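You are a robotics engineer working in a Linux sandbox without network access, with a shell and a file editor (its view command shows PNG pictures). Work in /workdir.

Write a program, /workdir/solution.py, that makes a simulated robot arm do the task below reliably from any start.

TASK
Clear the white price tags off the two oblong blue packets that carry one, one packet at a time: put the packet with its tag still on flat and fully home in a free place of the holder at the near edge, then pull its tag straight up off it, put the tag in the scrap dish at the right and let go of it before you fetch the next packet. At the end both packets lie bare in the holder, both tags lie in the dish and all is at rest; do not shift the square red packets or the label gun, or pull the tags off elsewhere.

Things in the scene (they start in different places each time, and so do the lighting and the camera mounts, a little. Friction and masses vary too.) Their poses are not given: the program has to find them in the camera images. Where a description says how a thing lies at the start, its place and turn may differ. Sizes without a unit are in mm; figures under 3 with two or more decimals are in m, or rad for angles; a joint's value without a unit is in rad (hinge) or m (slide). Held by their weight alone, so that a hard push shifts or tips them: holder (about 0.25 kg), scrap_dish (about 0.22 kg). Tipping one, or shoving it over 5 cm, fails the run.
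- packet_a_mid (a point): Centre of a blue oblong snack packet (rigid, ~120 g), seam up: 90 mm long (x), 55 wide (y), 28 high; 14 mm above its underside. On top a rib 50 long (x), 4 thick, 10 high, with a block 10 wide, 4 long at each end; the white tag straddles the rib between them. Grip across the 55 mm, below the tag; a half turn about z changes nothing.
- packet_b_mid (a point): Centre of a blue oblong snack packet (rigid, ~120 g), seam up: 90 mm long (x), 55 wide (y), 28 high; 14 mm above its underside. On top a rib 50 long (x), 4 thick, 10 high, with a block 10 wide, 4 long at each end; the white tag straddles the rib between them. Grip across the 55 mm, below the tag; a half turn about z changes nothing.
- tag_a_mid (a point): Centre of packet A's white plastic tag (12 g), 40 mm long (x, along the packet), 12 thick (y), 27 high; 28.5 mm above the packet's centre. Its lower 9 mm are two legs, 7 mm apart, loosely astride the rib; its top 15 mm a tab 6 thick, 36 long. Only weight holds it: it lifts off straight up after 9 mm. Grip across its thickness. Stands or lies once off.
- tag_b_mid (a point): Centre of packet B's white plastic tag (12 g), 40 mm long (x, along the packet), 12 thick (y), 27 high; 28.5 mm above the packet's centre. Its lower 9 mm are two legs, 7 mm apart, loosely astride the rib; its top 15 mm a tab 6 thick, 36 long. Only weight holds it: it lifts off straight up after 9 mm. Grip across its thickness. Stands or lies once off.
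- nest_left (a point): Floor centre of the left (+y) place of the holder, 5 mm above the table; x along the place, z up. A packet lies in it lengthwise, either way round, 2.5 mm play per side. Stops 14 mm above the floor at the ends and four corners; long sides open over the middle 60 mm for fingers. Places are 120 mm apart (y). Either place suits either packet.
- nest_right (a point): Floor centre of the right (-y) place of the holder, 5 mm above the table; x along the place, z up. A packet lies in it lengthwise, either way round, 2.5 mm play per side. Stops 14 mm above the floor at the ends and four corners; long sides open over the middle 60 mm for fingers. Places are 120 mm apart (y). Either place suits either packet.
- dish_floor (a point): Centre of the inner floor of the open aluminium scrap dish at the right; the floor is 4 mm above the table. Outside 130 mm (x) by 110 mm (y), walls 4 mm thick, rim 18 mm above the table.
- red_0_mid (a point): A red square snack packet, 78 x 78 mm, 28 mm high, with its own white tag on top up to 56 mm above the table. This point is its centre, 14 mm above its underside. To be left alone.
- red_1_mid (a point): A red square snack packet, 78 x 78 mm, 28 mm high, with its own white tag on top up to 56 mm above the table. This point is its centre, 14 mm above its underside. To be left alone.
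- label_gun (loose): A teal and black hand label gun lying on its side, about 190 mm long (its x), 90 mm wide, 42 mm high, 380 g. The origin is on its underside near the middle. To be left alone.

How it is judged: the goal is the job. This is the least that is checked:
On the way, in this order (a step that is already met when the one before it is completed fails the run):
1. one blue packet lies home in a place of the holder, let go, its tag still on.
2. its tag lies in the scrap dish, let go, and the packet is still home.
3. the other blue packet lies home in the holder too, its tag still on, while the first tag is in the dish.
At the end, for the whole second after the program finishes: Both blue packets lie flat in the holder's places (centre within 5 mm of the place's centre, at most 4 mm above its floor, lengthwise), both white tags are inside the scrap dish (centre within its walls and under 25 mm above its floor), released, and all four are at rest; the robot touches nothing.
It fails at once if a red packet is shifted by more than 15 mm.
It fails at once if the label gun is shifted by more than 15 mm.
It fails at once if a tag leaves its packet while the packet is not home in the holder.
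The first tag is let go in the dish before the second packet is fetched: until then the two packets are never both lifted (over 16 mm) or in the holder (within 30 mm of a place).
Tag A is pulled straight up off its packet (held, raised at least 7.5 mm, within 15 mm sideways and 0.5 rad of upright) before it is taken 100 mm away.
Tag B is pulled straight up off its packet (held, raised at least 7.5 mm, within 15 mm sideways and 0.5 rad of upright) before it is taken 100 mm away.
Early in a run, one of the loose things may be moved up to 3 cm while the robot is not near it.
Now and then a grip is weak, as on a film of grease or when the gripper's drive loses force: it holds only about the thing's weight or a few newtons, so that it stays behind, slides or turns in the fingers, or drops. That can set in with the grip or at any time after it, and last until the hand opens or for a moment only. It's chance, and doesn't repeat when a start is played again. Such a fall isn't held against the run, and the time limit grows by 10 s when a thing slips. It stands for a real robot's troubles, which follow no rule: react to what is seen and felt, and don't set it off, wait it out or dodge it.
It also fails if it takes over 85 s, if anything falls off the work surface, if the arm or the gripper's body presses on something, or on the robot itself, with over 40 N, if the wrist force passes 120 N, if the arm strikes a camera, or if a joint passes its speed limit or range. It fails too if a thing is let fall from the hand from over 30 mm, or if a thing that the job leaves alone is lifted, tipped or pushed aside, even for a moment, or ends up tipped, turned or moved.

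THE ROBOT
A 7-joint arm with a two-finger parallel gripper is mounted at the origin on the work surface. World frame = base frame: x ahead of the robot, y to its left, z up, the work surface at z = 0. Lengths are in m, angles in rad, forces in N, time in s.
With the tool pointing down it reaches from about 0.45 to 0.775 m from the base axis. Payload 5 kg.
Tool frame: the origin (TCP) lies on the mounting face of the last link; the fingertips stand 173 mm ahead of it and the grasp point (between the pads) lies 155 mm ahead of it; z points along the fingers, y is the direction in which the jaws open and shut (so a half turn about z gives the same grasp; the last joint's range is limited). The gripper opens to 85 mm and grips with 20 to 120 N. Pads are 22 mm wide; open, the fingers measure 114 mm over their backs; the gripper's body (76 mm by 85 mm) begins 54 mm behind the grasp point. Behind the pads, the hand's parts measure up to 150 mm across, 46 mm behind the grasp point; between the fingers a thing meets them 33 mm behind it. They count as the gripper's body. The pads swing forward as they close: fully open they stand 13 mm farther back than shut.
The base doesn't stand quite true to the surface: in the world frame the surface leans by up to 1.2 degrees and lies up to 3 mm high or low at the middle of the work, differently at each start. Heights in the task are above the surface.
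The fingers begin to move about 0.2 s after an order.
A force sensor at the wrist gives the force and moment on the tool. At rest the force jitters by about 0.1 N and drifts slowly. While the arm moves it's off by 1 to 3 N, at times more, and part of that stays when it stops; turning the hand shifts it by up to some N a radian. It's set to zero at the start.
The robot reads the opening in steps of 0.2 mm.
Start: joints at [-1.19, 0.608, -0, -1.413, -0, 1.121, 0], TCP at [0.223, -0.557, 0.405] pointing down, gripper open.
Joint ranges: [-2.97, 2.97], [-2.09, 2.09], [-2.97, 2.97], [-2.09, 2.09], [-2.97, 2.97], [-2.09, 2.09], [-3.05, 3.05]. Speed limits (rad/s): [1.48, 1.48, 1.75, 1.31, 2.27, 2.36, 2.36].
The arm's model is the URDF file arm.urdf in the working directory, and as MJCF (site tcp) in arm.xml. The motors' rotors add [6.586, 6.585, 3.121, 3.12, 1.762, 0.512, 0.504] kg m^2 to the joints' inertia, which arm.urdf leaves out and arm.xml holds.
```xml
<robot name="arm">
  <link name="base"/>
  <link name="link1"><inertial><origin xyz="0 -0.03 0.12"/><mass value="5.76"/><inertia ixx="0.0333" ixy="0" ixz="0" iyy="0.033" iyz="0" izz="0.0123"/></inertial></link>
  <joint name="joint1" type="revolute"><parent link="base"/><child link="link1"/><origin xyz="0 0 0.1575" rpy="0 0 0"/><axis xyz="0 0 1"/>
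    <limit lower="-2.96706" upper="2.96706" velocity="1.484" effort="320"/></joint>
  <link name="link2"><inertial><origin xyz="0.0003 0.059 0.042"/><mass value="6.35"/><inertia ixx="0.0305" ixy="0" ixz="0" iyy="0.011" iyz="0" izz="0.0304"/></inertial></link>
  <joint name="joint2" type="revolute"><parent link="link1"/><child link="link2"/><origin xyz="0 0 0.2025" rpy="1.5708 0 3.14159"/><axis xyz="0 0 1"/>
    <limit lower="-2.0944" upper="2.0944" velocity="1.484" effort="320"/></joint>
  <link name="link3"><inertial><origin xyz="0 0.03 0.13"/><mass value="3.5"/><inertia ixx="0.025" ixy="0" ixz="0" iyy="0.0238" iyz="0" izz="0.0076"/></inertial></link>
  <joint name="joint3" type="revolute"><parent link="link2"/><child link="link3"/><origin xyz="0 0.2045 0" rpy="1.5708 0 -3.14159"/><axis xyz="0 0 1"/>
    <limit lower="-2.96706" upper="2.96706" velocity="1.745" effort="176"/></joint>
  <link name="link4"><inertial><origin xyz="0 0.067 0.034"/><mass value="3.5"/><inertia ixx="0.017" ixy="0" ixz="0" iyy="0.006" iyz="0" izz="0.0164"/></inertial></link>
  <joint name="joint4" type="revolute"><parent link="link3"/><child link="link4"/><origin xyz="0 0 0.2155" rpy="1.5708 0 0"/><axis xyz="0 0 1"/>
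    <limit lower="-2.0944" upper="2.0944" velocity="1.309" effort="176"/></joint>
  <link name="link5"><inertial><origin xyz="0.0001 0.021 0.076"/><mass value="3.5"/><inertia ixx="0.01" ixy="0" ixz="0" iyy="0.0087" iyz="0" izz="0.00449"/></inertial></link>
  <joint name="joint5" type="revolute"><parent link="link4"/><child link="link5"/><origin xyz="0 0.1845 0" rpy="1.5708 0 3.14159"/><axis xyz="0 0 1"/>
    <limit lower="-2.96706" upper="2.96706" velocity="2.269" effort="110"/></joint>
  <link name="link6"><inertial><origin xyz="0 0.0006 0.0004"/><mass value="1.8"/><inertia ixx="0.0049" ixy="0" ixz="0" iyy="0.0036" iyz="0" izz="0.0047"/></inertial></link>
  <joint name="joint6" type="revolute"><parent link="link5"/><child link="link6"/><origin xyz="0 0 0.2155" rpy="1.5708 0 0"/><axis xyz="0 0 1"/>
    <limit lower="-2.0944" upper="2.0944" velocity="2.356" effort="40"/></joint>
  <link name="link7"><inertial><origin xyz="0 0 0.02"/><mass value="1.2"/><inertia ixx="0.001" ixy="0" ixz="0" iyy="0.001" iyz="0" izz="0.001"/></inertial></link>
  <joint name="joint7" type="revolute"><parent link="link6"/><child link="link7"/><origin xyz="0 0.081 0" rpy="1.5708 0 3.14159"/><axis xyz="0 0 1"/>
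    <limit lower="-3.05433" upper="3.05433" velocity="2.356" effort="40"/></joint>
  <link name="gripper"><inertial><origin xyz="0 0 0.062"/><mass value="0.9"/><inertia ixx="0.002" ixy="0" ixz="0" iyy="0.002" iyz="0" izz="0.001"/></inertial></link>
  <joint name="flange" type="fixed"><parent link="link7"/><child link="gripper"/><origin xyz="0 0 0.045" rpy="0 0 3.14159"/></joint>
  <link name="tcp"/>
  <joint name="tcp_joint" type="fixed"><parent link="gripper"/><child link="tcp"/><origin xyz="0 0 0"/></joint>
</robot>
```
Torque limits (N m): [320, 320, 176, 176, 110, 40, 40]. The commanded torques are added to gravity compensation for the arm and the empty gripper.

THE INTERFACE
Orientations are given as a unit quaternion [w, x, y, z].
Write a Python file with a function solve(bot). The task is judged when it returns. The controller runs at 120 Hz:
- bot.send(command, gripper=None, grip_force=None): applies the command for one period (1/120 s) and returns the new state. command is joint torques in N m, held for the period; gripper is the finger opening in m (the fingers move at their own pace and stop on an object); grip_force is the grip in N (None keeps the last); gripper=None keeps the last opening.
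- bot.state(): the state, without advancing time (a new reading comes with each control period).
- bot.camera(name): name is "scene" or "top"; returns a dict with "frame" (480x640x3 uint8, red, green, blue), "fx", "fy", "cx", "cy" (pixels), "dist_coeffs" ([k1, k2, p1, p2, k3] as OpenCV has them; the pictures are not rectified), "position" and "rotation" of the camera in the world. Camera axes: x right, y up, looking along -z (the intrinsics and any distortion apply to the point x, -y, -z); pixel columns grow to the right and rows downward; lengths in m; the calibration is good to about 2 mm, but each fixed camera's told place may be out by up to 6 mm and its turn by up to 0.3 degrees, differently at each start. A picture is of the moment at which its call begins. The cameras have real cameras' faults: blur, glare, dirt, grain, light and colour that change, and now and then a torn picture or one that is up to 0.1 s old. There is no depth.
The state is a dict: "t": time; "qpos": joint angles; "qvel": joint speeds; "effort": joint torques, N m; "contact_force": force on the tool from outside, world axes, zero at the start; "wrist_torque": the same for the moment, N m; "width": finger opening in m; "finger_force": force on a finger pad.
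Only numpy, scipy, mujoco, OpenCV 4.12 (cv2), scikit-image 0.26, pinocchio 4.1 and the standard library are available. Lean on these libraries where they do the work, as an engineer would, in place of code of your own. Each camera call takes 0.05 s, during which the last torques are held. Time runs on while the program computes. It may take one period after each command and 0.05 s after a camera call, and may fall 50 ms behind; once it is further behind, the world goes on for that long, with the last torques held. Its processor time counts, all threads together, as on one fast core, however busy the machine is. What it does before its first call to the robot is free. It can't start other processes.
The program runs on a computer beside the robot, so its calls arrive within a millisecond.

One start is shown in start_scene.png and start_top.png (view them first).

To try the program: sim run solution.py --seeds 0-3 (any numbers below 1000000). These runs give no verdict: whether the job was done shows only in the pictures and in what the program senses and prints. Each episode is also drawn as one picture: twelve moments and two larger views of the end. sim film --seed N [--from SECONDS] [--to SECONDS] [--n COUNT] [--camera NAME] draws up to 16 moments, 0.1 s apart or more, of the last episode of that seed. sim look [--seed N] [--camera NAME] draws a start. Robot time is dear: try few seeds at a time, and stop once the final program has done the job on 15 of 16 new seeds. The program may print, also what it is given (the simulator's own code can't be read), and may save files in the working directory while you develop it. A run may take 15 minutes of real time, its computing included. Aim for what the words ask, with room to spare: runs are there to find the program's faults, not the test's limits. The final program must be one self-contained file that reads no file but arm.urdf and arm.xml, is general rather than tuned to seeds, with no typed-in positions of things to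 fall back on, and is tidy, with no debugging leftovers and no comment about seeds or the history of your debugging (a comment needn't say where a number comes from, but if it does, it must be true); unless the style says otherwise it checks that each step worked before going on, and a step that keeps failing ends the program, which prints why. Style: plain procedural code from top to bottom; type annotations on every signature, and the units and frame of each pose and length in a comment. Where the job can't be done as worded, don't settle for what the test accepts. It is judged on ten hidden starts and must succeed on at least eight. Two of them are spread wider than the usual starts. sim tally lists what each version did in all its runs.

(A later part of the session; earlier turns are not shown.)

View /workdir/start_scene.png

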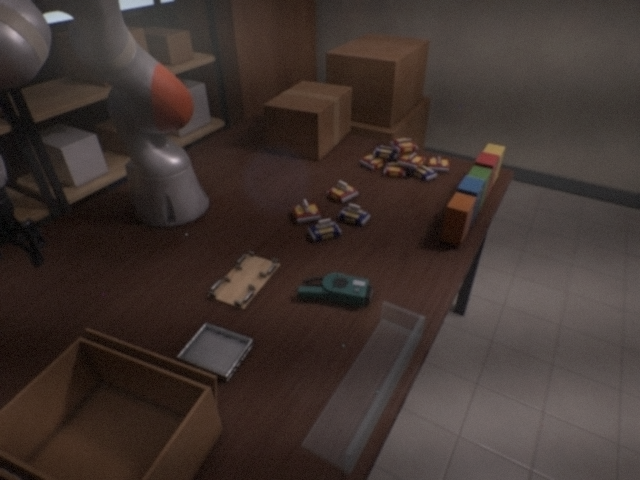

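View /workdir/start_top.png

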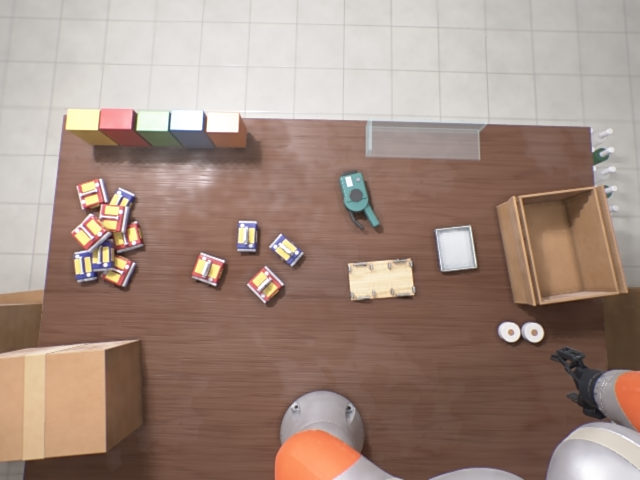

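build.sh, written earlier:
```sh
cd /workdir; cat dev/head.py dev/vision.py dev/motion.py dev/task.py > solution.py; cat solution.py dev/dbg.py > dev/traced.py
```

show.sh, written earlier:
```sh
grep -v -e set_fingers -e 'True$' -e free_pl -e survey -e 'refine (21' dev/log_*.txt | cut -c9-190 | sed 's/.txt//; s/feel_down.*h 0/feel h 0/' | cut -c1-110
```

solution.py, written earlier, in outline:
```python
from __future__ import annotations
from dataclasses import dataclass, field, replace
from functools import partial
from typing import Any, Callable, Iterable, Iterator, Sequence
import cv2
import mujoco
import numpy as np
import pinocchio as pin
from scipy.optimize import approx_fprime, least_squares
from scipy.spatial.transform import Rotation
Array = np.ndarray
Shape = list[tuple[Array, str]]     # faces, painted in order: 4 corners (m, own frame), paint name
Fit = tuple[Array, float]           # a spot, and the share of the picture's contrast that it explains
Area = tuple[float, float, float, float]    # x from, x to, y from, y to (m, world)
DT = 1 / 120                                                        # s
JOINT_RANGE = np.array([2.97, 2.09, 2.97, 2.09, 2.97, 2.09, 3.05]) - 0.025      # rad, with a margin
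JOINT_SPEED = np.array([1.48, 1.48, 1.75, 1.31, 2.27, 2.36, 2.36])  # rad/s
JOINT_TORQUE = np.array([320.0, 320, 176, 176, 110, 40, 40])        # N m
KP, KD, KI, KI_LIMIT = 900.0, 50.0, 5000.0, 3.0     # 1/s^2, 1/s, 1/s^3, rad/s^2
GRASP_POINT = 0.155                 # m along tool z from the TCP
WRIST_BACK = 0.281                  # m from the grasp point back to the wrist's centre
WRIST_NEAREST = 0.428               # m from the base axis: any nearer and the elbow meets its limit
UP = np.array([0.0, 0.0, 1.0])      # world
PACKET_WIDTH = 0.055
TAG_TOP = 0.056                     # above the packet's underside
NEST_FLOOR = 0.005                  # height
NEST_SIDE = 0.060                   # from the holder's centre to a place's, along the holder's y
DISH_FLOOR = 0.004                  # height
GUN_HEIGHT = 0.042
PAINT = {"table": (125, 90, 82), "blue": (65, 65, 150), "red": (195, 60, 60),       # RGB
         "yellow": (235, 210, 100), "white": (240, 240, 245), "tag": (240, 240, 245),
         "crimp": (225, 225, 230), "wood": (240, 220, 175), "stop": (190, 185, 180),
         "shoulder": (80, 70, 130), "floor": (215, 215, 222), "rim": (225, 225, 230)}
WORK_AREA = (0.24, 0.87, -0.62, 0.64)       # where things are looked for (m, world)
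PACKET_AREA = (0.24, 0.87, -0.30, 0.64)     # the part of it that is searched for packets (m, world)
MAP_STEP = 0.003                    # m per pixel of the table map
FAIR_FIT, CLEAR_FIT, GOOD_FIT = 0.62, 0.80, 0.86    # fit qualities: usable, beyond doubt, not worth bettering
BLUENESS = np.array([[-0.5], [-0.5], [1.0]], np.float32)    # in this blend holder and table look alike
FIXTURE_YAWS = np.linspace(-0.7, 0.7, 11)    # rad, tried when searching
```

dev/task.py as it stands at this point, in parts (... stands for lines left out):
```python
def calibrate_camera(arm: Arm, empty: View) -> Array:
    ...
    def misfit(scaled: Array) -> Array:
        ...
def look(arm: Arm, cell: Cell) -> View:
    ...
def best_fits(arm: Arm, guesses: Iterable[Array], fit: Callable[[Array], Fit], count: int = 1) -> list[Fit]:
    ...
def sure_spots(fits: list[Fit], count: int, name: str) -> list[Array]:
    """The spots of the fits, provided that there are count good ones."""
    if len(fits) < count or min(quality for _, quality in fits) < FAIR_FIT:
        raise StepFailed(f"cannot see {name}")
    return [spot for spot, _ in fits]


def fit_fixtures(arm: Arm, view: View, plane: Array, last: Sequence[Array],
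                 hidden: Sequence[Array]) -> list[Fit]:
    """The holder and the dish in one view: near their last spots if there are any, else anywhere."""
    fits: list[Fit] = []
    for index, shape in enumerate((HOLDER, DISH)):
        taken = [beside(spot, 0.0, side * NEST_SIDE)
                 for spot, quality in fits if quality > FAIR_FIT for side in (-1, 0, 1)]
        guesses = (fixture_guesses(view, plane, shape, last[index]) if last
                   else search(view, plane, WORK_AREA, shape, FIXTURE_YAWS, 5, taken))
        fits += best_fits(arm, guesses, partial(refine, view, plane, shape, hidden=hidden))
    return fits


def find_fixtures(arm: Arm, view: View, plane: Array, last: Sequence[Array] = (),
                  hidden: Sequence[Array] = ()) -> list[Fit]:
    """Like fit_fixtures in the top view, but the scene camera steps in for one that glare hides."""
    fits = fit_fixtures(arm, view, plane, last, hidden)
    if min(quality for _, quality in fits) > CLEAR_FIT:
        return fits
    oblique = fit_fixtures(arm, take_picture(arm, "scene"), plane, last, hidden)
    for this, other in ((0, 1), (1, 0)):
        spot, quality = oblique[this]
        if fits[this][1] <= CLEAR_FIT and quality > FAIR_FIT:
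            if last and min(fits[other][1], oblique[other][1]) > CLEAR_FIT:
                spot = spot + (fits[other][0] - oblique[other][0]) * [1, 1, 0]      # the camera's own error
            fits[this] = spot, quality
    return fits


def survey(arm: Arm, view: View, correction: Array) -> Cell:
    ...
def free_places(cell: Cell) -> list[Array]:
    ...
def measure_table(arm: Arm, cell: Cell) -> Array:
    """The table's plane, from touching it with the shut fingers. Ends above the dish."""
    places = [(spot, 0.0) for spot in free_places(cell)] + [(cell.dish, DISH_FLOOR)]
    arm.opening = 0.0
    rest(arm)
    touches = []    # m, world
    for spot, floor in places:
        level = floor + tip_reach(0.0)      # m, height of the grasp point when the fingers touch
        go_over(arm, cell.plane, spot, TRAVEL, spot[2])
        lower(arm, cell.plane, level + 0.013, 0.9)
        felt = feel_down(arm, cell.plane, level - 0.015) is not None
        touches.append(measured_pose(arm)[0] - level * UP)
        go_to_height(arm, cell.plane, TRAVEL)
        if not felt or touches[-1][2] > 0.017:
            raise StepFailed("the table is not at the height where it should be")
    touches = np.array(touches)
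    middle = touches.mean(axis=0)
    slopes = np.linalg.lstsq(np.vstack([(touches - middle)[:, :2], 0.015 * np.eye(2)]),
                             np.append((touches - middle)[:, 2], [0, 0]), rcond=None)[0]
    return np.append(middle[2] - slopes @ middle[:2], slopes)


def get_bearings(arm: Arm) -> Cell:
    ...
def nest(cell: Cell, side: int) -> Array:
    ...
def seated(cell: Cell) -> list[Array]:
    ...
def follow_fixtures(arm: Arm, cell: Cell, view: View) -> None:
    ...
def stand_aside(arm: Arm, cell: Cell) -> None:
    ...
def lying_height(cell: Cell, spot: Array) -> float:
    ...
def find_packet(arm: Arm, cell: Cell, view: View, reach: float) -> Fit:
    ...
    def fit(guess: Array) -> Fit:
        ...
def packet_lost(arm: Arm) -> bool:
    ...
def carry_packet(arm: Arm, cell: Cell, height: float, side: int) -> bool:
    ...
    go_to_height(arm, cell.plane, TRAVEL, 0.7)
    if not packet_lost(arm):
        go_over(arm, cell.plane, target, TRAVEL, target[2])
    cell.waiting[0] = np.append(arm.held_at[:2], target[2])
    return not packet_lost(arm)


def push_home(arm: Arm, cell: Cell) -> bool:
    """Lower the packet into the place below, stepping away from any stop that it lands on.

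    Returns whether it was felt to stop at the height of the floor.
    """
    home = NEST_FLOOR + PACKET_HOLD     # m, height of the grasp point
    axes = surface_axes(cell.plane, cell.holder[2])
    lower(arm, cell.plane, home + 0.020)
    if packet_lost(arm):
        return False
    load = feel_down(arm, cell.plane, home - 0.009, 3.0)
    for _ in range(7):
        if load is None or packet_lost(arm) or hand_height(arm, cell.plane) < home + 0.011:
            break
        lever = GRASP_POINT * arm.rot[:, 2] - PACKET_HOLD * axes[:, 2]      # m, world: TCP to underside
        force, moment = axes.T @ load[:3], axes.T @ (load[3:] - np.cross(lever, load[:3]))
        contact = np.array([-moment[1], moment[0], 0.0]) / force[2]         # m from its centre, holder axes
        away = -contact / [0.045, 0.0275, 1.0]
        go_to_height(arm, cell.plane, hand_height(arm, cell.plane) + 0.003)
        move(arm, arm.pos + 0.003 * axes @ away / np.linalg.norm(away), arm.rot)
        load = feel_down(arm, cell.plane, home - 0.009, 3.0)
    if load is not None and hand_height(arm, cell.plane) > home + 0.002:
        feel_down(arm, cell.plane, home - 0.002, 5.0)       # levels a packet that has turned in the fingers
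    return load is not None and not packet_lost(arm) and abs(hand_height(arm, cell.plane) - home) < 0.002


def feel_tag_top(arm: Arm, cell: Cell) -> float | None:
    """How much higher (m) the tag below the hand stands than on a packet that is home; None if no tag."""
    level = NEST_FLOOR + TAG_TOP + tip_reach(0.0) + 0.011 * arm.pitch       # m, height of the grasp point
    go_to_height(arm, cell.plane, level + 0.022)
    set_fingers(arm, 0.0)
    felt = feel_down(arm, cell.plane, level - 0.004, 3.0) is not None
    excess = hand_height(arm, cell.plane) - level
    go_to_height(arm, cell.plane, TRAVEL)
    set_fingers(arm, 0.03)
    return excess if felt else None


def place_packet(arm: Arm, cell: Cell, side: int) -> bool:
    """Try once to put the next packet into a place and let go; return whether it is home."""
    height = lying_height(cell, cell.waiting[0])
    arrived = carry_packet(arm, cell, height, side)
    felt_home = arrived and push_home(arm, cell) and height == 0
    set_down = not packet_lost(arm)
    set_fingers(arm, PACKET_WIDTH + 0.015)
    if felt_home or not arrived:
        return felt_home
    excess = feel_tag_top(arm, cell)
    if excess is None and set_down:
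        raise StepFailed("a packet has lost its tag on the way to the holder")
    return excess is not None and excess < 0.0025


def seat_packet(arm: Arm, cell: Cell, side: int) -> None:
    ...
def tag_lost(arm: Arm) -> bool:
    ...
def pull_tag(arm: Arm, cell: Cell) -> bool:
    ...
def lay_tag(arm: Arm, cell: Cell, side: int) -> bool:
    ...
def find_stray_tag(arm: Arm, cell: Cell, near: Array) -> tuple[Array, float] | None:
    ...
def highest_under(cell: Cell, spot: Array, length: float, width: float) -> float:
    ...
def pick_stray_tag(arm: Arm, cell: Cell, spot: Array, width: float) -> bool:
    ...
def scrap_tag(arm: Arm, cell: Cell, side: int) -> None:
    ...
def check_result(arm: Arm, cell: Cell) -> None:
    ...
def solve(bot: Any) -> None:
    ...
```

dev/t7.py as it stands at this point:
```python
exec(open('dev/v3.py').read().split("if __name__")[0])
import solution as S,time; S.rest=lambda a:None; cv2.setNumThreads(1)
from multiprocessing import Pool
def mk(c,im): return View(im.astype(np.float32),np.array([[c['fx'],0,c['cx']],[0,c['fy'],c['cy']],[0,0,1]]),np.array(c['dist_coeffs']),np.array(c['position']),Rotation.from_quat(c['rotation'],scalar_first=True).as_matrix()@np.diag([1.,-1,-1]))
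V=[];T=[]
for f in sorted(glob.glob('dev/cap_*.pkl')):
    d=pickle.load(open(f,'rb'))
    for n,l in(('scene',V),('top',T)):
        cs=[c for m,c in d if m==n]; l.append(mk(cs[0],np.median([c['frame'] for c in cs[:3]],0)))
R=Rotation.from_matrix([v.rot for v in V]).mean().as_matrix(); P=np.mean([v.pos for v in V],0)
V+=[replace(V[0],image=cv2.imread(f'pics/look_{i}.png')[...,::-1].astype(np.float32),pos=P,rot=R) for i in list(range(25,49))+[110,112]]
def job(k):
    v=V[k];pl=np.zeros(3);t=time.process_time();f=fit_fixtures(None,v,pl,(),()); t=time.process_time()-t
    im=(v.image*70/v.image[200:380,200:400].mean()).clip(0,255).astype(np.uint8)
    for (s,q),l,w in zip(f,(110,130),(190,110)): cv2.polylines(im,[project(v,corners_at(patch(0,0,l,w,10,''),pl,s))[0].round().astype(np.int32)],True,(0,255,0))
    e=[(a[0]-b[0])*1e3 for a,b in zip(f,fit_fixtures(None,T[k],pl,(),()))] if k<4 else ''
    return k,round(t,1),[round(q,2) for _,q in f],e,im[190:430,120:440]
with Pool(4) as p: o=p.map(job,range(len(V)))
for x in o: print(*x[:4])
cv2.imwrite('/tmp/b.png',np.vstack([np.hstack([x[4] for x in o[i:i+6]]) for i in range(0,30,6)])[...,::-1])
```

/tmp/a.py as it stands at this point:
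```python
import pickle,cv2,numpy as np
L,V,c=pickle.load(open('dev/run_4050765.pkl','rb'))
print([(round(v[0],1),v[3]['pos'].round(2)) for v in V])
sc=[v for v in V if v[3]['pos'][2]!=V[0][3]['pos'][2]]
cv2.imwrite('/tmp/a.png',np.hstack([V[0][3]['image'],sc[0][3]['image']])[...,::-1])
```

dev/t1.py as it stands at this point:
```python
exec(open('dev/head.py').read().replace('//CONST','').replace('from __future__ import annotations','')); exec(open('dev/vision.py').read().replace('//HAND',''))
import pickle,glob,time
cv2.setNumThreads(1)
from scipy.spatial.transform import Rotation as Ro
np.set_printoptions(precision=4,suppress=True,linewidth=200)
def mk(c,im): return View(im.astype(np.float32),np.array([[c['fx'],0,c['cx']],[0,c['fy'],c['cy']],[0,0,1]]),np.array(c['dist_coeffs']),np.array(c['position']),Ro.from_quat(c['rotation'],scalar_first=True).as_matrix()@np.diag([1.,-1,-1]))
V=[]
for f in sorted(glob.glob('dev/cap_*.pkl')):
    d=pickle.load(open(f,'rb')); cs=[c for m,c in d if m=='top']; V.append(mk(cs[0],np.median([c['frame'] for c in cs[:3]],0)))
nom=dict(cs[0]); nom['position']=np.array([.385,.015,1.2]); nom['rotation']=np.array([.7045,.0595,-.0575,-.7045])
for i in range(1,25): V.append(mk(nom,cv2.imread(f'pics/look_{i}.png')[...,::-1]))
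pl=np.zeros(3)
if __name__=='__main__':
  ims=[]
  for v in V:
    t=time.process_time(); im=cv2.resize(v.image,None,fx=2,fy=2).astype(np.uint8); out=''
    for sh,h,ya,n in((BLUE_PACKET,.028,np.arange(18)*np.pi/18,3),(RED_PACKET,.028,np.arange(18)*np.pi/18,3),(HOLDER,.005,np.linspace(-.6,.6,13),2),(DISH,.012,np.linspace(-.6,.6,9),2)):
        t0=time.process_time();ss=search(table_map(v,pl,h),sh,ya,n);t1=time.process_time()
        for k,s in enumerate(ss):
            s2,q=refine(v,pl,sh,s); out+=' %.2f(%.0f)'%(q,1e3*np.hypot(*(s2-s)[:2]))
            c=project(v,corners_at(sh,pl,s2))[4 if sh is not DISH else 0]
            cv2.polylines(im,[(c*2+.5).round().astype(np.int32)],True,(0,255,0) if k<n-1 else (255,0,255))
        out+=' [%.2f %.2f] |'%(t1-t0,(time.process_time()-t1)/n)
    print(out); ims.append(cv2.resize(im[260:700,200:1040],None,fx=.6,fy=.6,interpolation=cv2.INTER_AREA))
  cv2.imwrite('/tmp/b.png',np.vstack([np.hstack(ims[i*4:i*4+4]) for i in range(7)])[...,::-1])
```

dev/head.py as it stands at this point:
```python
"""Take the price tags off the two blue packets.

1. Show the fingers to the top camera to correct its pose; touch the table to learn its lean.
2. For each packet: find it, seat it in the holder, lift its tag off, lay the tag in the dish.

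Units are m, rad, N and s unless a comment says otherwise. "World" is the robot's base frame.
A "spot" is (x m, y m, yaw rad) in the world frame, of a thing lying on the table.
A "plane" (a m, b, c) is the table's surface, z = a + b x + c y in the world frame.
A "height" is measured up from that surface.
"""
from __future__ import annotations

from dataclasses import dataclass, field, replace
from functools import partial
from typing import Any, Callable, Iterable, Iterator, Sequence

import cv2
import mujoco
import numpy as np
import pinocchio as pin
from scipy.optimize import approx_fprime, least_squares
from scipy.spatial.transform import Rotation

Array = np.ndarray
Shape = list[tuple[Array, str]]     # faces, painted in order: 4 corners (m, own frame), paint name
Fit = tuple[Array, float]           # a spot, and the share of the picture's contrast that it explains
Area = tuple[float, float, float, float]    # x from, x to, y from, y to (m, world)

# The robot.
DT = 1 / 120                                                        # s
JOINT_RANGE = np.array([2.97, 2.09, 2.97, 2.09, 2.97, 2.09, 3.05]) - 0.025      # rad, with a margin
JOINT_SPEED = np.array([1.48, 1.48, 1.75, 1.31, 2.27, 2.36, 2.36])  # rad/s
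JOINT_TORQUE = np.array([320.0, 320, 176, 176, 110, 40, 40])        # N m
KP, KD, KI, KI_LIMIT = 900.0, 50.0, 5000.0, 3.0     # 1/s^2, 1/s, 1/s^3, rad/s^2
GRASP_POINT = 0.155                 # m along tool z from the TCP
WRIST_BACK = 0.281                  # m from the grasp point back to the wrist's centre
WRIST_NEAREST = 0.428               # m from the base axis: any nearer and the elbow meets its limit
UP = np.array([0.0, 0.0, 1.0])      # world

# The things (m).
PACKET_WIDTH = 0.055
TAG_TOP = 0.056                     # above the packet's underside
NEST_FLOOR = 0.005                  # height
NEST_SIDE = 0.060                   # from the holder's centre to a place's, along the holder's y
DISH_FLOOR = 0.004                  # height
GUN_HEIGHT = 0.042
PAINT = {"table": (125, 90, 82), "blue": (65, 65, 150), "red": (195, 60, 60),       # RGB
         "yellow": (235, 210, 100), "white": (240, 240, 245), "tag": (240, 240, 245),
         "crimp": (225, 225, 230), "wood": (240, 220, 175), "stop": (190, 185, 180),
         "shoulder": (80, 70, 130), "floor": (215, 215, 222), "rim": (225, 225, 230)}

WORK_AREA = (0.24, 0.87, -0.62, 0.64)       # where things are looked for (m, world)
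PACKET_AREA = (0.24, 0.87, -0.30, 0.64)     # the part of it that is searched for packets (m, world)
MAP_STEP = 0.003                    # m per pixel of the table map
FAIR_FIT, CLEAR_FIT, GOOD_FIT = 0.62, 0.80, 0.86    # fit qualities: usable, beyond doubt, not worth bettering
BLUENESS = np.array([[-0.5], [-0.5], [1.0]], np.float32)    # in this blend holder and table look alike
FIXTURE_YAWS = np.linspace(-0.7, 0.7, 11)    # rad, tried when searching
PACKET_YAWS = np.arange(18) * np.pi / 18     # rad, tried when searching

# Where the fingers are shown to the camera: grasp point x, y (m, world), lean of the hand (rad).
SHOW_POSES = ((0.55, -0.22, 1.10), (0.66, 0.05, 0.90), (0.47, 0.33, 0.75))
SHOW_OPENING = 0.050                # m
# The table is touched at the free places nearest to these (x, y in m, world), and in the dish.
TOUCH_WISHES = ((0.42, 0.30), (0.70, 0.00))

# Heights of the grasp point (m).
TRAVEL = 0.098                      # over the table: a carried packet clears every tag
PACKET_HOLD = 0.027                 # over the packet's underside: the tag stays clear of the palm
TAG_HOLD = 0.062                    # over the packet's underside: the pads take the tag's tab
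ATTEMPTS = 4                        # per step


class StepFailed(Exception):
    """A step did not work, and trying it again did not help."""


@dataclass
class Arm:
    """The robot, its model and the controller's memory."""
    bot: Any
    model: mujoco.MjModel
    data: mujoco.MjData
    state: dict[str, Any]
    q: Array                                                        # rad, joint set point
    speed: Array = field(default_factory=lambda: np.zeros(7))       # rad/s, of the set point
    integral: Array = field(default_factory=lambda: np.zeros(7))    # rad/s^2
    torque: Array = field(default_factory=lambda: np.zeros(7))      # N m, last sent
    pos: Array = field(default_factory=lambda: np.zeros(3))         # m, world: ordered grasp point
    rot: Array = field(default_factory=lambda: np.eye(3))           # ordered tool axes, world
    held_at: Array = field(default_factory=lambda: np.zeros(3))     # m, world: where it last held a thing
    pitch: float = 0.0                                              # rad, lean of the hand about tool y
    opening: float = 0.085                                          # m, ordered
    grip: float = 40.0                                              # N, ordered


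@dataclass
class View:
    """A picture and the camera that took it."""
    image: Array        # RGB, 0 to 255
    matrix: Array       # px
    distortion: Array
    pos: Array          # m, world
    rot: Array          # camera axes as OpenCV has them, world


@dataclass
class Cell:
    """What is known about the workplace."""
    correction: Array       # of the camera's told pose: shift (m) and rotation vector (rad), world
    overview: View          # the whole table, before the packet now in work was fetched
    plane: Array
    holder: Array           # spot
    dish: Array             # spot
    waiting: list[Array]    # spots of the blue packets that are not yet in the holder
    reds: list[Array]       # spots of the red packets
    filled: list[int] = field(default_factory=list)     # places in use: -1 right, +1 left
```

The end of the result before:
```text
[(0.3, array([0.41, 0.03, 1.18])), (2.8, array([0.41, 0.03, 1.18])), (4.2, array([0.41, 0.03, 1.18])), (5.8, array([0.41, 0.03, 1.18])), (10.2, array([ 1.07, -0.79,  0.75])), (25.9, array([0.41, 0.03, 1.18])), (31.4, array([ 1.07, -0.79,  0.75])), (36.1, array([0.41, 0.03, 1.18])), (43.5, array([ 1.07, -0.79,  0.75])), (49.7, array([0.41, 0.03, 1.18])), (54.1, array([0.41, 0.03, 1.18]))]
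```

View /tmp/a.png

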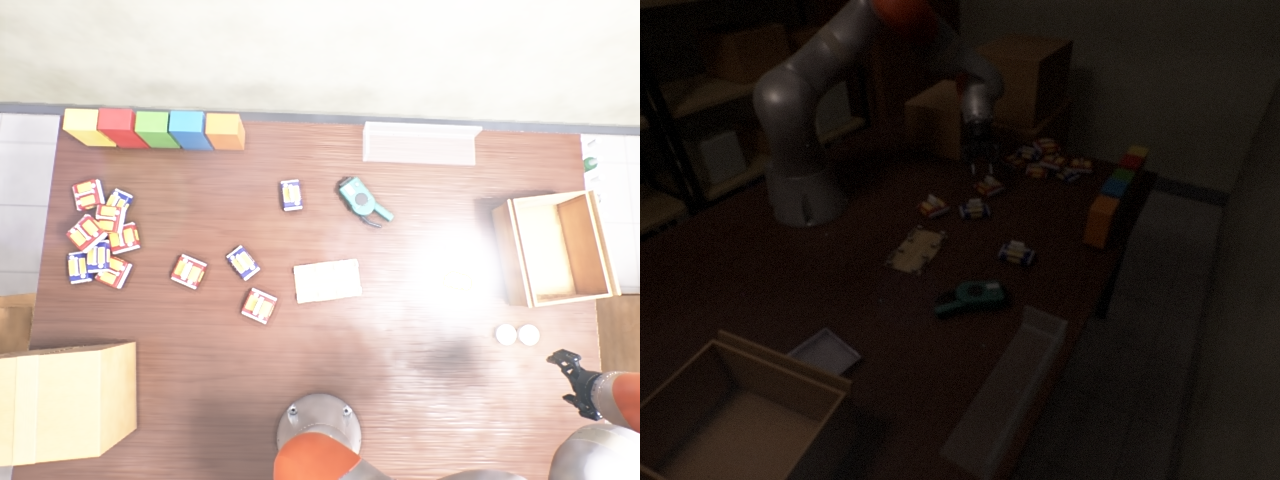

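```bash
cd /workdir && cat > /tmp/e.py <<'E'
exec(open('dev/ed.py').read())
between('dev/task.py','def fit_fixtures','def find_fixtures','''def fit_fixtures(arm: Arm, view: View, plane: Array, last: Sequence[Array],
                 hidden: Sequence[Array]) -> list[Fit]:
    """The holder and the dish in one view: near their last spots if there are any, else by a search."""
    fits: list[Fit] = []
    area = WORK_AREA
    for index, shape in enumerate((HOLDER, DISH)):
        guesses = (fixture_guesses(view, plane, shape, last[index]) if last
                   else search(view, plane, area, shape, FIXTURE_YAWS, 4))
        fits += best_fits(arm, guesses, partial(refine, view, plane, shape, hidden=hidden))
        spot, quality = fits[0]
        area = (*WORK_AREA[:3], max(spot[1], -0.30) - 0.06 if quality > FAIR_FIT else 0.0)     # to the right
    return fits


''')
between('dev/task.py','def push_home','def feel_tag_top','''def contact_point(arm: Arm, axes: Array, load: Array) -> Array:
    """Where (m from its centre, in the given axes) a load (N, N m, world) bears on the held packet."""
    lever = GRASP_POINT * arm.rot[:, 2] - PACKET_HOLD * axes[:, 2]      # m, world: TCP to underside
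    force, moment = axes.T @ load[:3], axes.T @ (load[3:] - np.cross(lever, load[:3]))
    return np.array([-moment[1], moment[0], 0.0]) / force[2]


def push_home(arm: Arm, cell: Cell, held_level: bool) -> bool:
    """Lower the packet into the place below, stepping away from any stop that it lands on.

    Returns whether it was held level and felt to stop at the height of the floor.
    """
    home = NEST_FLOOR + PACKET_HOLD     # m, height of the grasp point
    axes = surface_axes(cell.plane, cell.holder[2])
    lower(arm, cell.plane, home + 0.020)
    if packet_lost(arm):
        return False
    load = feel_down(arm, cell.plane, home - 0.009, 3.0)
    may_pivot = held_level      # one end can catch on a stop while the other sinks to the floor
    for _ in range(7):
        if load is None or packet_lost(arm):
            break
        gap, contact = hand_height(arm, cell.plane) - home, contact_point(arm, axes, load)     # m
        if gap < 0.011:
            if not (may_pivot and gap > 0.0045 and abs(contact[0]) > 0.03):
                break
            may_pivot = False
        away = -contact / [0.045, 0.0275, 1.0]
        go_to_height(arm, cell.plane, home + gap + 0.003)
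        move(arm, arm.pos + 0.003 * axes @ away / np.linalg.norm(away), arm.rot)
        load = feel_down(arm, cell.plane, home - 0.009, 3.0)
    if load is not None and hand_height(arm, cell.plane) > home + 0.002:
        feel_down(arm, cell.plane, home - 0.002, 5.0)       # levels a packet that has turned in the fingers
    return (held_level and load is not None and not packet_lost(arm)
            and abs(hand_height(arm, cell.plane) - home) < 0.002)


''')
sub('dev/task.py',("push_home(arm, cell) and height == 0","push_home(arm, cell, height == 0)"))
sub('dev/task.py',('''    return np.append(middle[2] - slopes @ middle[:2], slopes)''','''    if np.linalg.norm(slopes) > 0.035:
        raise StepFailed("the touches of the table and the dish do not agree")
    return np.append(middle[2] - slopes @ middle[:2], slopes)'''))
E
python3 /tmp/e.py; cat dev/ed.py; sh dev/build.sh; export OMP_NUM_THREADS=1 OPENBLAS_NUM_THREADS=1; python3 dev/t7.py
cat > /tmp/t8.py <<'E'
exec(open('dev/v3.py').read().split("if __name__")[0])
import solution as S,time; S.rest=lambda a:None; cv2.setNumThreads(1)
from multiprocessing import Pool
L,V,c=pickle.load(open('dev/run_4050765.pkl','rb'))
mk=lambda v:View(**dict(v,image=v['image'].astype(np.float32)))
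for i in (0,4,6,8): print(i,fit_fixtures(None,mk(V[i][3]),np.zeros(3),(),()))
T=mk(V[0][3])
def job(i):
    v=replace(T,image=mend_highlights(cv2.imread(f'pics/look_{i}.png')[...,::-1]).astype(np.float32))
    f=fit_fixtures(None,v,np.zeros(3),(),()); return i,f[0][0],round(f[0][1],2),f[1][0],round(f[1][1],2)
with Pool(4) as p: o=p.map(job,list(range(1,25))+list(range(49,109)))
for x in o:
    if min(x[2],x[4])<.86: print(*x)
H=np.array([x[1] for x in o]);D=np.array([x[3] for x in o]);print(H.min(0),H.max(0),D.min(0),D.max(0),(H-D)[:,1].min())
E
python3 /tmp/t8.py
```

```text
def sub(f,*pairs):
    s=open(f).read()
    for a,b in pairs:
        assert s.count(a)==1,(f,a,s.count(a)); s=s.replace(a,b)
    open(f,'w').write(s)
def between(f,a,b,new):
    s=open(f).read(); i=s.index(a); j=s.index(b,i); open(f,'w').write(s[:i]+new+s[j:])
0 3.1 [0.94, 0.82] [array([ 5.5241, -4.7245, 19.2201]), array([-6.8207,  6.9113, -0.642 ])]
1 0.8 [0.97, 0.88] [array([-6.754 ,  1.5471, 16.5519]), array([-16.0636,  11.2881,   3.2481])]
2 0.8 [0.92, 0.89] [array([-12.3705,   7.3717,   5.3466]), array([-17.0876,   7.1479,  22.7096])]
3 0.8 [0.92, 0.98] [array([  6.4649, -10.1664,   5.6581]), array([  6.1971, -10.7963, -10.4713])]
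4 0.8 [0.94, 0.88] 
5 0.9 [0.87, 0.87] 
6 0.7 [0.95, 0.9] 
7 3.6 [0.93, 0.8] 
8 3.3 [0.92, 0.82] 
9 1.3 [0.91, 0.94] 
10 3.0 [0.94, 0.79] 
11 0.8 [0.97, 0.94] 
12 0.8 [0.94, 0.89] 
13 0.6 [0.98, 0.88] 
14 0.6 [0.97, 0.92] 
15 2.6 [0.96, 0.72] 
16 0.9 [0.92, 0.86] 
17 1.1 [0.89, 0.92] 
18 0.7 [0.97, 0.88] 
19 2.0 [0.94, 0.84] 
20 3.3 [0.97, 0.8] 
21 2.6 [0.96, 0.89] 
22 1.0 [0.98, 0.9] 
23 2.7 [0.94, 0.86] 
24 2.6 [0.96, 0.83] 
25 0.9 [0.96, 0.92] 
26 3.3 [0.97, 0.83] 
27 0.8 [0.97, 0.93] 
28 2.3 [0.96, 0.85] 
29 2.5 [0.95, 0.7] 
0 [(array([ 0.4497, -0.0194,  0.1416]), 0.9650855347364575), (array([ 0.5864, -0.4306,  0.4938]), 0.6147541702519055)]
4 [(array([ 0.4449, -0.0136,  0.1556]), 0.9509365356607472), (array([ 0.4886, -0.4329, -0.1511]), 0.6517349920442578)]
6 [(array([ 0.4453, -0.014 ,  0.1496]), 0.9581027056883055), (array([ 0.4902, -0.4277, -0.1197]), 0.6367984016260355)]
8 [(array([ 0.4448, -0.0134,  0.1536]), 0.9510738770452773), (array([ 0.4888, -0.432 , -0.1503]), 0.6538201242876822)]
108 [ 0.4132 -0.2291 -0.0485] 0.9 [ 0.6169 -0.4798 -0.2686] 0.41
[ 0.3934 -0.2619 -0.1814] [ 0.5723 -0.0008  0.2338] [ 0.3839 -0.4798 -0.2686] [ 0.6169 -0.2327  0.2326] 0.13697203251905452
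```

```bash
cd /workdir && export OMP_NUM_THREADS=1 OPENBLAS_NUM_THREADS=1; cat > /tmp/t9.py <<'E'
exec(open('dev/v3.py').read().split("if __name__")[0])
import solution as S,time; S.rest=lambda a:None; cv2.setNumThreads(1)
L,V,c=pickle.load(open('dev/run_4050765.pkl','rb'))
mk=lambda v:View(**dict(v,image=v['image'].astype(np.float32)))
vs=[mk(V[i][3]) for i in (4,6,8)]
v=replace(vs[0],image=np.mean([x.image for x in vs],0))
for w in (vs[0],v):
  for g in search(w,np.zeros(3),(.24,.87,-.62,-.08),DISH,FIXTURE_YAWS,4): print(refine(w,np.zeros(3),DISH,g))
  print()
s=refine(v,np.zeros(3),DISH,np.array([.4886,-.4329,-.15]))[0]
a=crop(replace(v,image=v.image*3),np.zeros(3),s,DISH,50,4)
b=cv2.imread('pics/look_108.png')[...,::-1]
cv2.imwrite('/tmp/a.png',np.hstack([a,cv2.resize(b,(1066,800))])[...,::-1])
E
python3 /tmp/t9.py
```

View /tmp/a.png

```text
(array([ 0.4886, -0.4329, -0.1511]), 0.6517349920442578)
(array([ 0.5254, -0.2429,  0.482 ]), 0.12188201566510515)
(array([ 0.5325, -0.4443, -0.5066]), 0.3305296145048989)
(array([ 0.6685, -0.2724, -0.0011]), 0.12615822930945908)

(array([ 0.4892, -0.4283, -0.1431]), 0.645608225423553)
(array([ 0.5135, -0.233 ,  0.2039]), 0.16794328981481155)
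(array([ 0.7265, -0.4056, -0.2809]), 0.05801908772474118)
(array([ 0.6645, -0.2929,  0.0169]), 0.13230848599426903)
```

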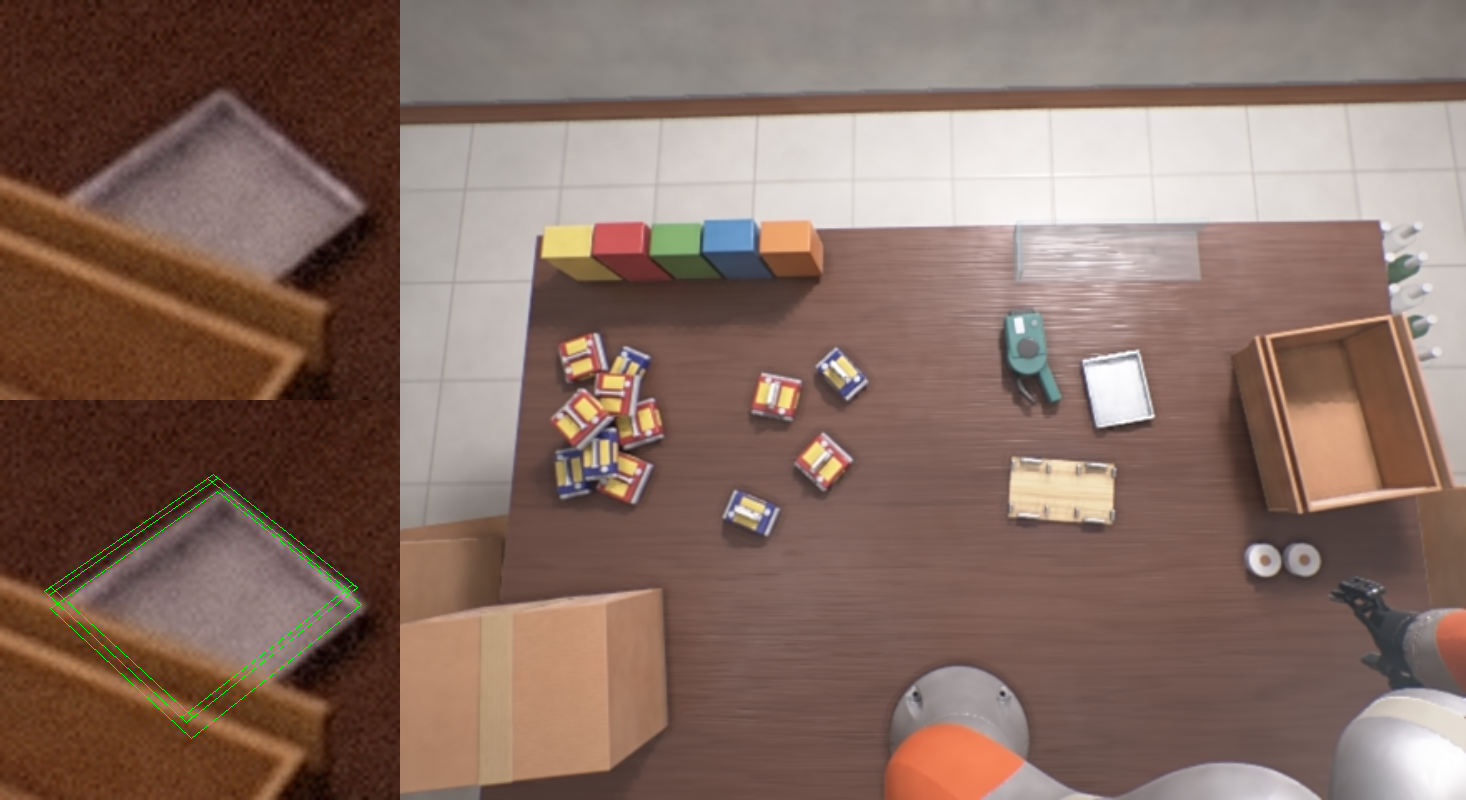

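```bash
cd /workdir && cat > /tmp/e.py <<'E'
exec(open('dev/ed.py').read())
between('dev/task.py','''    fits: list[Fit] = []
    area = WORK_AREA''','def find_fixtures','''    fits: list[Fit] = []
    for index, (shape, area) in enumerate(((HOLDER, WORK_AREA), (DISH, DISH_AREA))):
        taken = [beside(spot, 0.0, side * NEST_SIDE)
                 for spot, quality in fits if quality > FAIR_FIT for side in (-1, 0, 1)]
        guesses = (fixture_guesses(view, plane, shape, last[index]) if last
                   else search(view, plane, area, shape, FIXTURE_YAWS, 4, taken))
        fits += best_fits(arm, guesses, partial(refine, view, plane, shape, hidden=hidden))
    return fits


''')
sub('dev/head.py',("MAP_STEP = 0.003 ","DISH_AREA = (0.24, 0.87, -0.62, 0.02)       # its right half, which is searched for the dish (m, world)\nMAP_STEP = 0.003 "),
("the part of it that is searched for packets","the part that is searched for packets"),("its right half, which is searched for the dish","the right half, searched for the dish"),
('''lay the tag in the dish.

''','''lay the tag in the dish.
Things are found in the top camera; the scene camera steps in if glare hides the holder or the dish.

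'''))
E
python3 /tmp/e.py; sh dev/build.sh; export OMP_NUM_THREADS=1 OPENBLAS_NUM_THREADS=1; python3 dev/t7.py | awk '{print $1,$2,$3,$4}' | tr '\n' ';'; python3 /tmp/t8.py; rm dev/log_*; sim run dev/traced.py --seeds 1001-1002; sh dev/show.sh
```

```text
0 2.3 [0.94, 0.82];1 0.8 [0.97, 0.88];2 1.0 [0.92, 0.89];3 0.8 [0.92, 0.98];4 0.9 [0.94, 0.88];5 1.1 [0.87, 0.87];6 0.9 [0.95, 0.9];7 2.6 [0.93, 0.8];8 3.3 [0.92, 0.82];9 1.3 [0.91, 0.94];10 2.0 [0.94, 0.79];11 0.8 [0.97, 0.94];12 0.9 [0.94, 0.89];13 0.7 [0.98, 0.88];14 0.7 [0.97, 0.92];15 2.4 [0.96, 0.72];16 0.9 [0.92, 0.86];17 1.2 [0.89, 0.92];18 0.7 [0.97, 0.88];19 1.9 [0.94, 0.84];20 2.5 [0.97, 0.8];21 2.3 [0.96, 0.85];22 1.0 [0.98, 0.9];23 2.8 [0.94, 0.86];24 2.1 [0.96, 0.83];25 1.0 [0.96, 0.92];26 3.2 [0.97, 0.83];27 0.8 [0.97, 0.93];28 2.1 [0.96, 0.85];29 2.8 [0.95, 0.7];0 [(array([ 0.4497, -0.0194,  0.1416]), 0.9650855347364575), (array([ 0.5864, -0.4306,  0.4938]), 0.6147541702519055)]
4 [(array([ 0.4449, -0.0136,  0.1556]), 0.9509365356607472), (array([ 0.4886, -0.4329, -0.1511]), 0.6517349920442578)]
6 [(array([ 0.4453, -0.014 ,  0.1496]), 0.9581027056883055), (array([ 0.4902, -0.4277, -0.1197]), 0.6367984016260355)]
8 [(array([ 0.4448, -0.0134,  0.1536]), 0.9510738770452773), (array([ 0.4888, -0.432 , -0.1503]), 0.6538201242876822)]
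[ 0.3934 -0.2619 -0.1814] [ 0.5723 -0.0008  0.2338] [ 0.3839 -0.4754 -0.173 ] [ 0.6112 -0.2327  0.2326] 0.10395330244661441
seed 1001: ran (63.35 s, 7.6 s of it while the program computed)
  peaks (forces smoothed over 0.04 s; joint_speed as a share of its limit): {'wrist_N': 18.09, 'joint_speed': 0.78}
  printed:
    Done: both packets are seen in the holder and both tags went into the dish.
    key 4050765
seed 1002: ran (54.37 s, 3.12 s of it while the program computed)
  peaks (forces smoothed over 0.04 s; joint_speed as a share of its limit): {'wrist_N': 16.1, 'joint_speed': 0.81}
  printed:
    Done: both packets are seen in the holder and both tags went into the dish.
    key 3890337
seed 1001 drawn, picture: /workdir/pics/film_42_1001.png
seed 1002 drawn, picture: /workdir/pics/film_42_1002.png
2 run
3890337:      hand [ 1.8375 -1.1526] 0.67
3890337:      hand [-0.2955  0.2008] 0.80
3890337:      hand [-0.3003  0.5605] 0.88
3890337:  5.9 calibrate_camera [-0.0008  0.0025 -0.0032  0.0018  0.001  -0.0016]
3890337:  6.1 refine (65, ([ 0.4067, -0.2264, -0.0405]), 0.96, 'd', ([-0.0013,  0.0006, -0.0405]))
3890337:  7.1 find_fixtures [(([ 0.4067, -0.2264, -0.0405]), 0.9627782530397052), (([ 0.4954, -0.4201, -0.1538
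3890337:  7.5 refine (36, ([0.4677, 0.1322, 0.2288]), 0.96, 'd', ([-0.0003,  0.0002,  0.0543]))
3890337:  8.1 refine (36, ([0.6119, 0.0327, 1.99  ]), 0.94, 'd', ([-0.0061, -0.0003,  0.0701]))
3890337: 11.5 feel h 0.0178', ([0.408 , 0.253 , 0.0176]))
3890337: 15.3 feel h 0.0186', ([ 0.744 , -0.014 ,  0.0184]))
3890337: 18.1 feel h 0.0273', ([ 0.4954, -0.4201,  0.0272]))
3890337: 18.6 measure_table [ 0.0037 -0.0047 -0.0089]
3890337: 20.1 refine (36, ([0.6113, 0.0323, 1.9922]), 0.93, 'd', ([-0.0056, -0.0024,  0.0723]))
3890337: 20.7 refine (65, ([ 0.3792, -0.2195, -0.0382]), 0.96, 'd', ([-0.0275,  0.0069,  0.0023]))
3890337: 21.9 find_fixtures [(([ 0.3792, -0.2195, -0.0382]), 0.9595571509322304), (([ 0.4954, -0.4199, -0.1561
3890337: 28.5 feel h 0.0380', ([ 0.3771, -0.2791,  0.0424]))
3890337: 29.3 feel h 0.0323', ([ 0.3747, -0.281 ,  0.0366]))
3890337: 33.9 feel h 0.0371', ([ 0.4737, -0.4303,  0.0424]))
3890337: 36.1 refine (36, ([0.4677, 0.1317, 0.2337]), 0.96, 'd', ([-0.002 , -0.0025,  0.0592]))
3890337: 36.8 refine (65, ([ 0.3788, -0.22  , -0.0337]), 0.97, 'd', ([-0.0004, -0.0006,  0.0045]))
3890337: 37.3 find_fixtures [(([ 0.3788, -0.22  , -0.0337]), 0.9699275602287916), (([ 0.4951, -0.4197, -0.1554
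3890337: 40.8 GRIP weak f=33.9 w=0.0543 z=0.032
3890337: 45.0 feel h 0.0312', ([ 0.3816, -0.1593,  0.0345]))
3890337: 45.0 GRIP none f=24.2 w=0.0545 z=0.035
3890337: 50.2 feel h 0.0371', ([ 0.5172, -0.4086,  0.0419]))
3890337: 52.3 refine (26, ([ 0.3771, -0.2817, -0.0377]), 0.79, 'd', ([ 0.0002, -0.0023,  0.0005]))
3890337: 52.7 refine (26, ([ 0.3814, -0.1597, -0.0557]), 0.61, 'd', ([-0.0001, -0.0002, -0.0175]))
4050765:      hand [ 0.4616 -0.1817] 0.57
4050765:      hand [ 0.8858 -0.0813] 0.85
4050765:      hand [ 0.4455 -0.6611] 0.82
4050765:  6.0 calibrate_camera [-0.0013  0.0016  0.0041  0.0012  0.0005  0.0018]
4050765:  6.2 refine (65, ([ 0.4479, -0.0161,  0.1435]), 0.96, 'd', ([0.0009, 0.0009, 0.0035]))
4050765: 10.2 refine (65, ([ 0.4451, -0.0139,  0.1542]), 0.95, 'd', ([0.0041, 0.0001, 0.0142]))
4050765: 12.8 find_fixtures [(([ 0.4479, -0.0161,  0.1435]), 0.9645234840307042), (([ 0.4881, -0.4327, -0.1585
4050765: 13.2 refine (36, ([0.4955, 0.2363, 0.7018]), 0.93, 'd', ([ 0.0005, -0.0007,  0.0037]))
4050765: 13.4 refine (36, ([0.7066, 0.0979, 0.1554]), 0.89, 'd', ([-0.0014, -0.0011, -0.0192]))
4050765: 16.4 feel h 0.0215', ([0.39  , 0.301 , 0.0213]))
4050765: 19.3 feel h 0.0163', ([ 0.609 , -0.002 ,  0.0161]))
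4050765: 22.6 feel h 0.0181', ([ 0.4881, -0.4327,  0.018 ]))
4050765: 23.1 measure_table [ 0.0054 -0.0121  0.0084]
4050765: 24.5 refine (36, ([0.4952, 0.236 , 0.7074]), 0.93, 'd', ([-0.0023,  0.0007,  0.0092]))
4050765: 25.3 refine (65, ([ 0.4478, -0.0164,  0.1425]), 0.97, 'd', ([-0.    , -0.0003, -0.001 ]))
4050765: 27.1 refine (65, ([ 0.445 , -0.014 ,  0.1512]), 0.96, 'd', ([-0.0028,  0.0022,  0.0077]))
4050765: 28.4 find_fixtures [(([ 0.4478, -0.0164,  0.1425]), 0.9716768860317904), (([ 0.4889, -0.431 , -0.1411
4050765: 35.3 feel h 0.0323', ([ 0.4567, -0.076 ,  0.0314]))
4050765: 40.0 feel h 0.0371', ([ 0.4676, -0.4424,  0.0331]))
4050765: 42.2 refine (36, ([0.7072, 0.0983, 0.1575]), 0.89, 'd', ([-0.0013,  0.0014, -0.0171]))
4050765: 42.6 refine (65, ([ 0.4477, -0.0158,  0.1417]), 0.97, 'd', ([-0.0001,  0.0005, -0.0009]))
4050765: 45.0 refine (65, ([ 0.4458, -0.013 ,  0.1683]), 0.97, 'd', ([-0.002 ,  0.0034,  0.0258]))
4050765: 46.6 find_fixtures [(([ 0.4477, -0.0158,  0.1417]), 0.973165886160199), (([ 0.5172, -0.4595,  0.2957]
4050765: 54.1 feel h 0.0323', ([0.4397, 0.0427, 0.0326]))
4050765: 59.1 feel h 0.0371', ([ 0.5111, -0.4203,  0.0327]))
4050765: 61.3 refine (26, ([ 0.4563, -0.0774,  0.1286]), 0.65, 'd', ([-0.    , -0.0016, -0.0139]))
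4050765: 61.7 refine (26, ([0.4391, 0.0417, 0.1301]), 0.52, 'd', ([-0.0002, -0.0013, -0.0125]))
```

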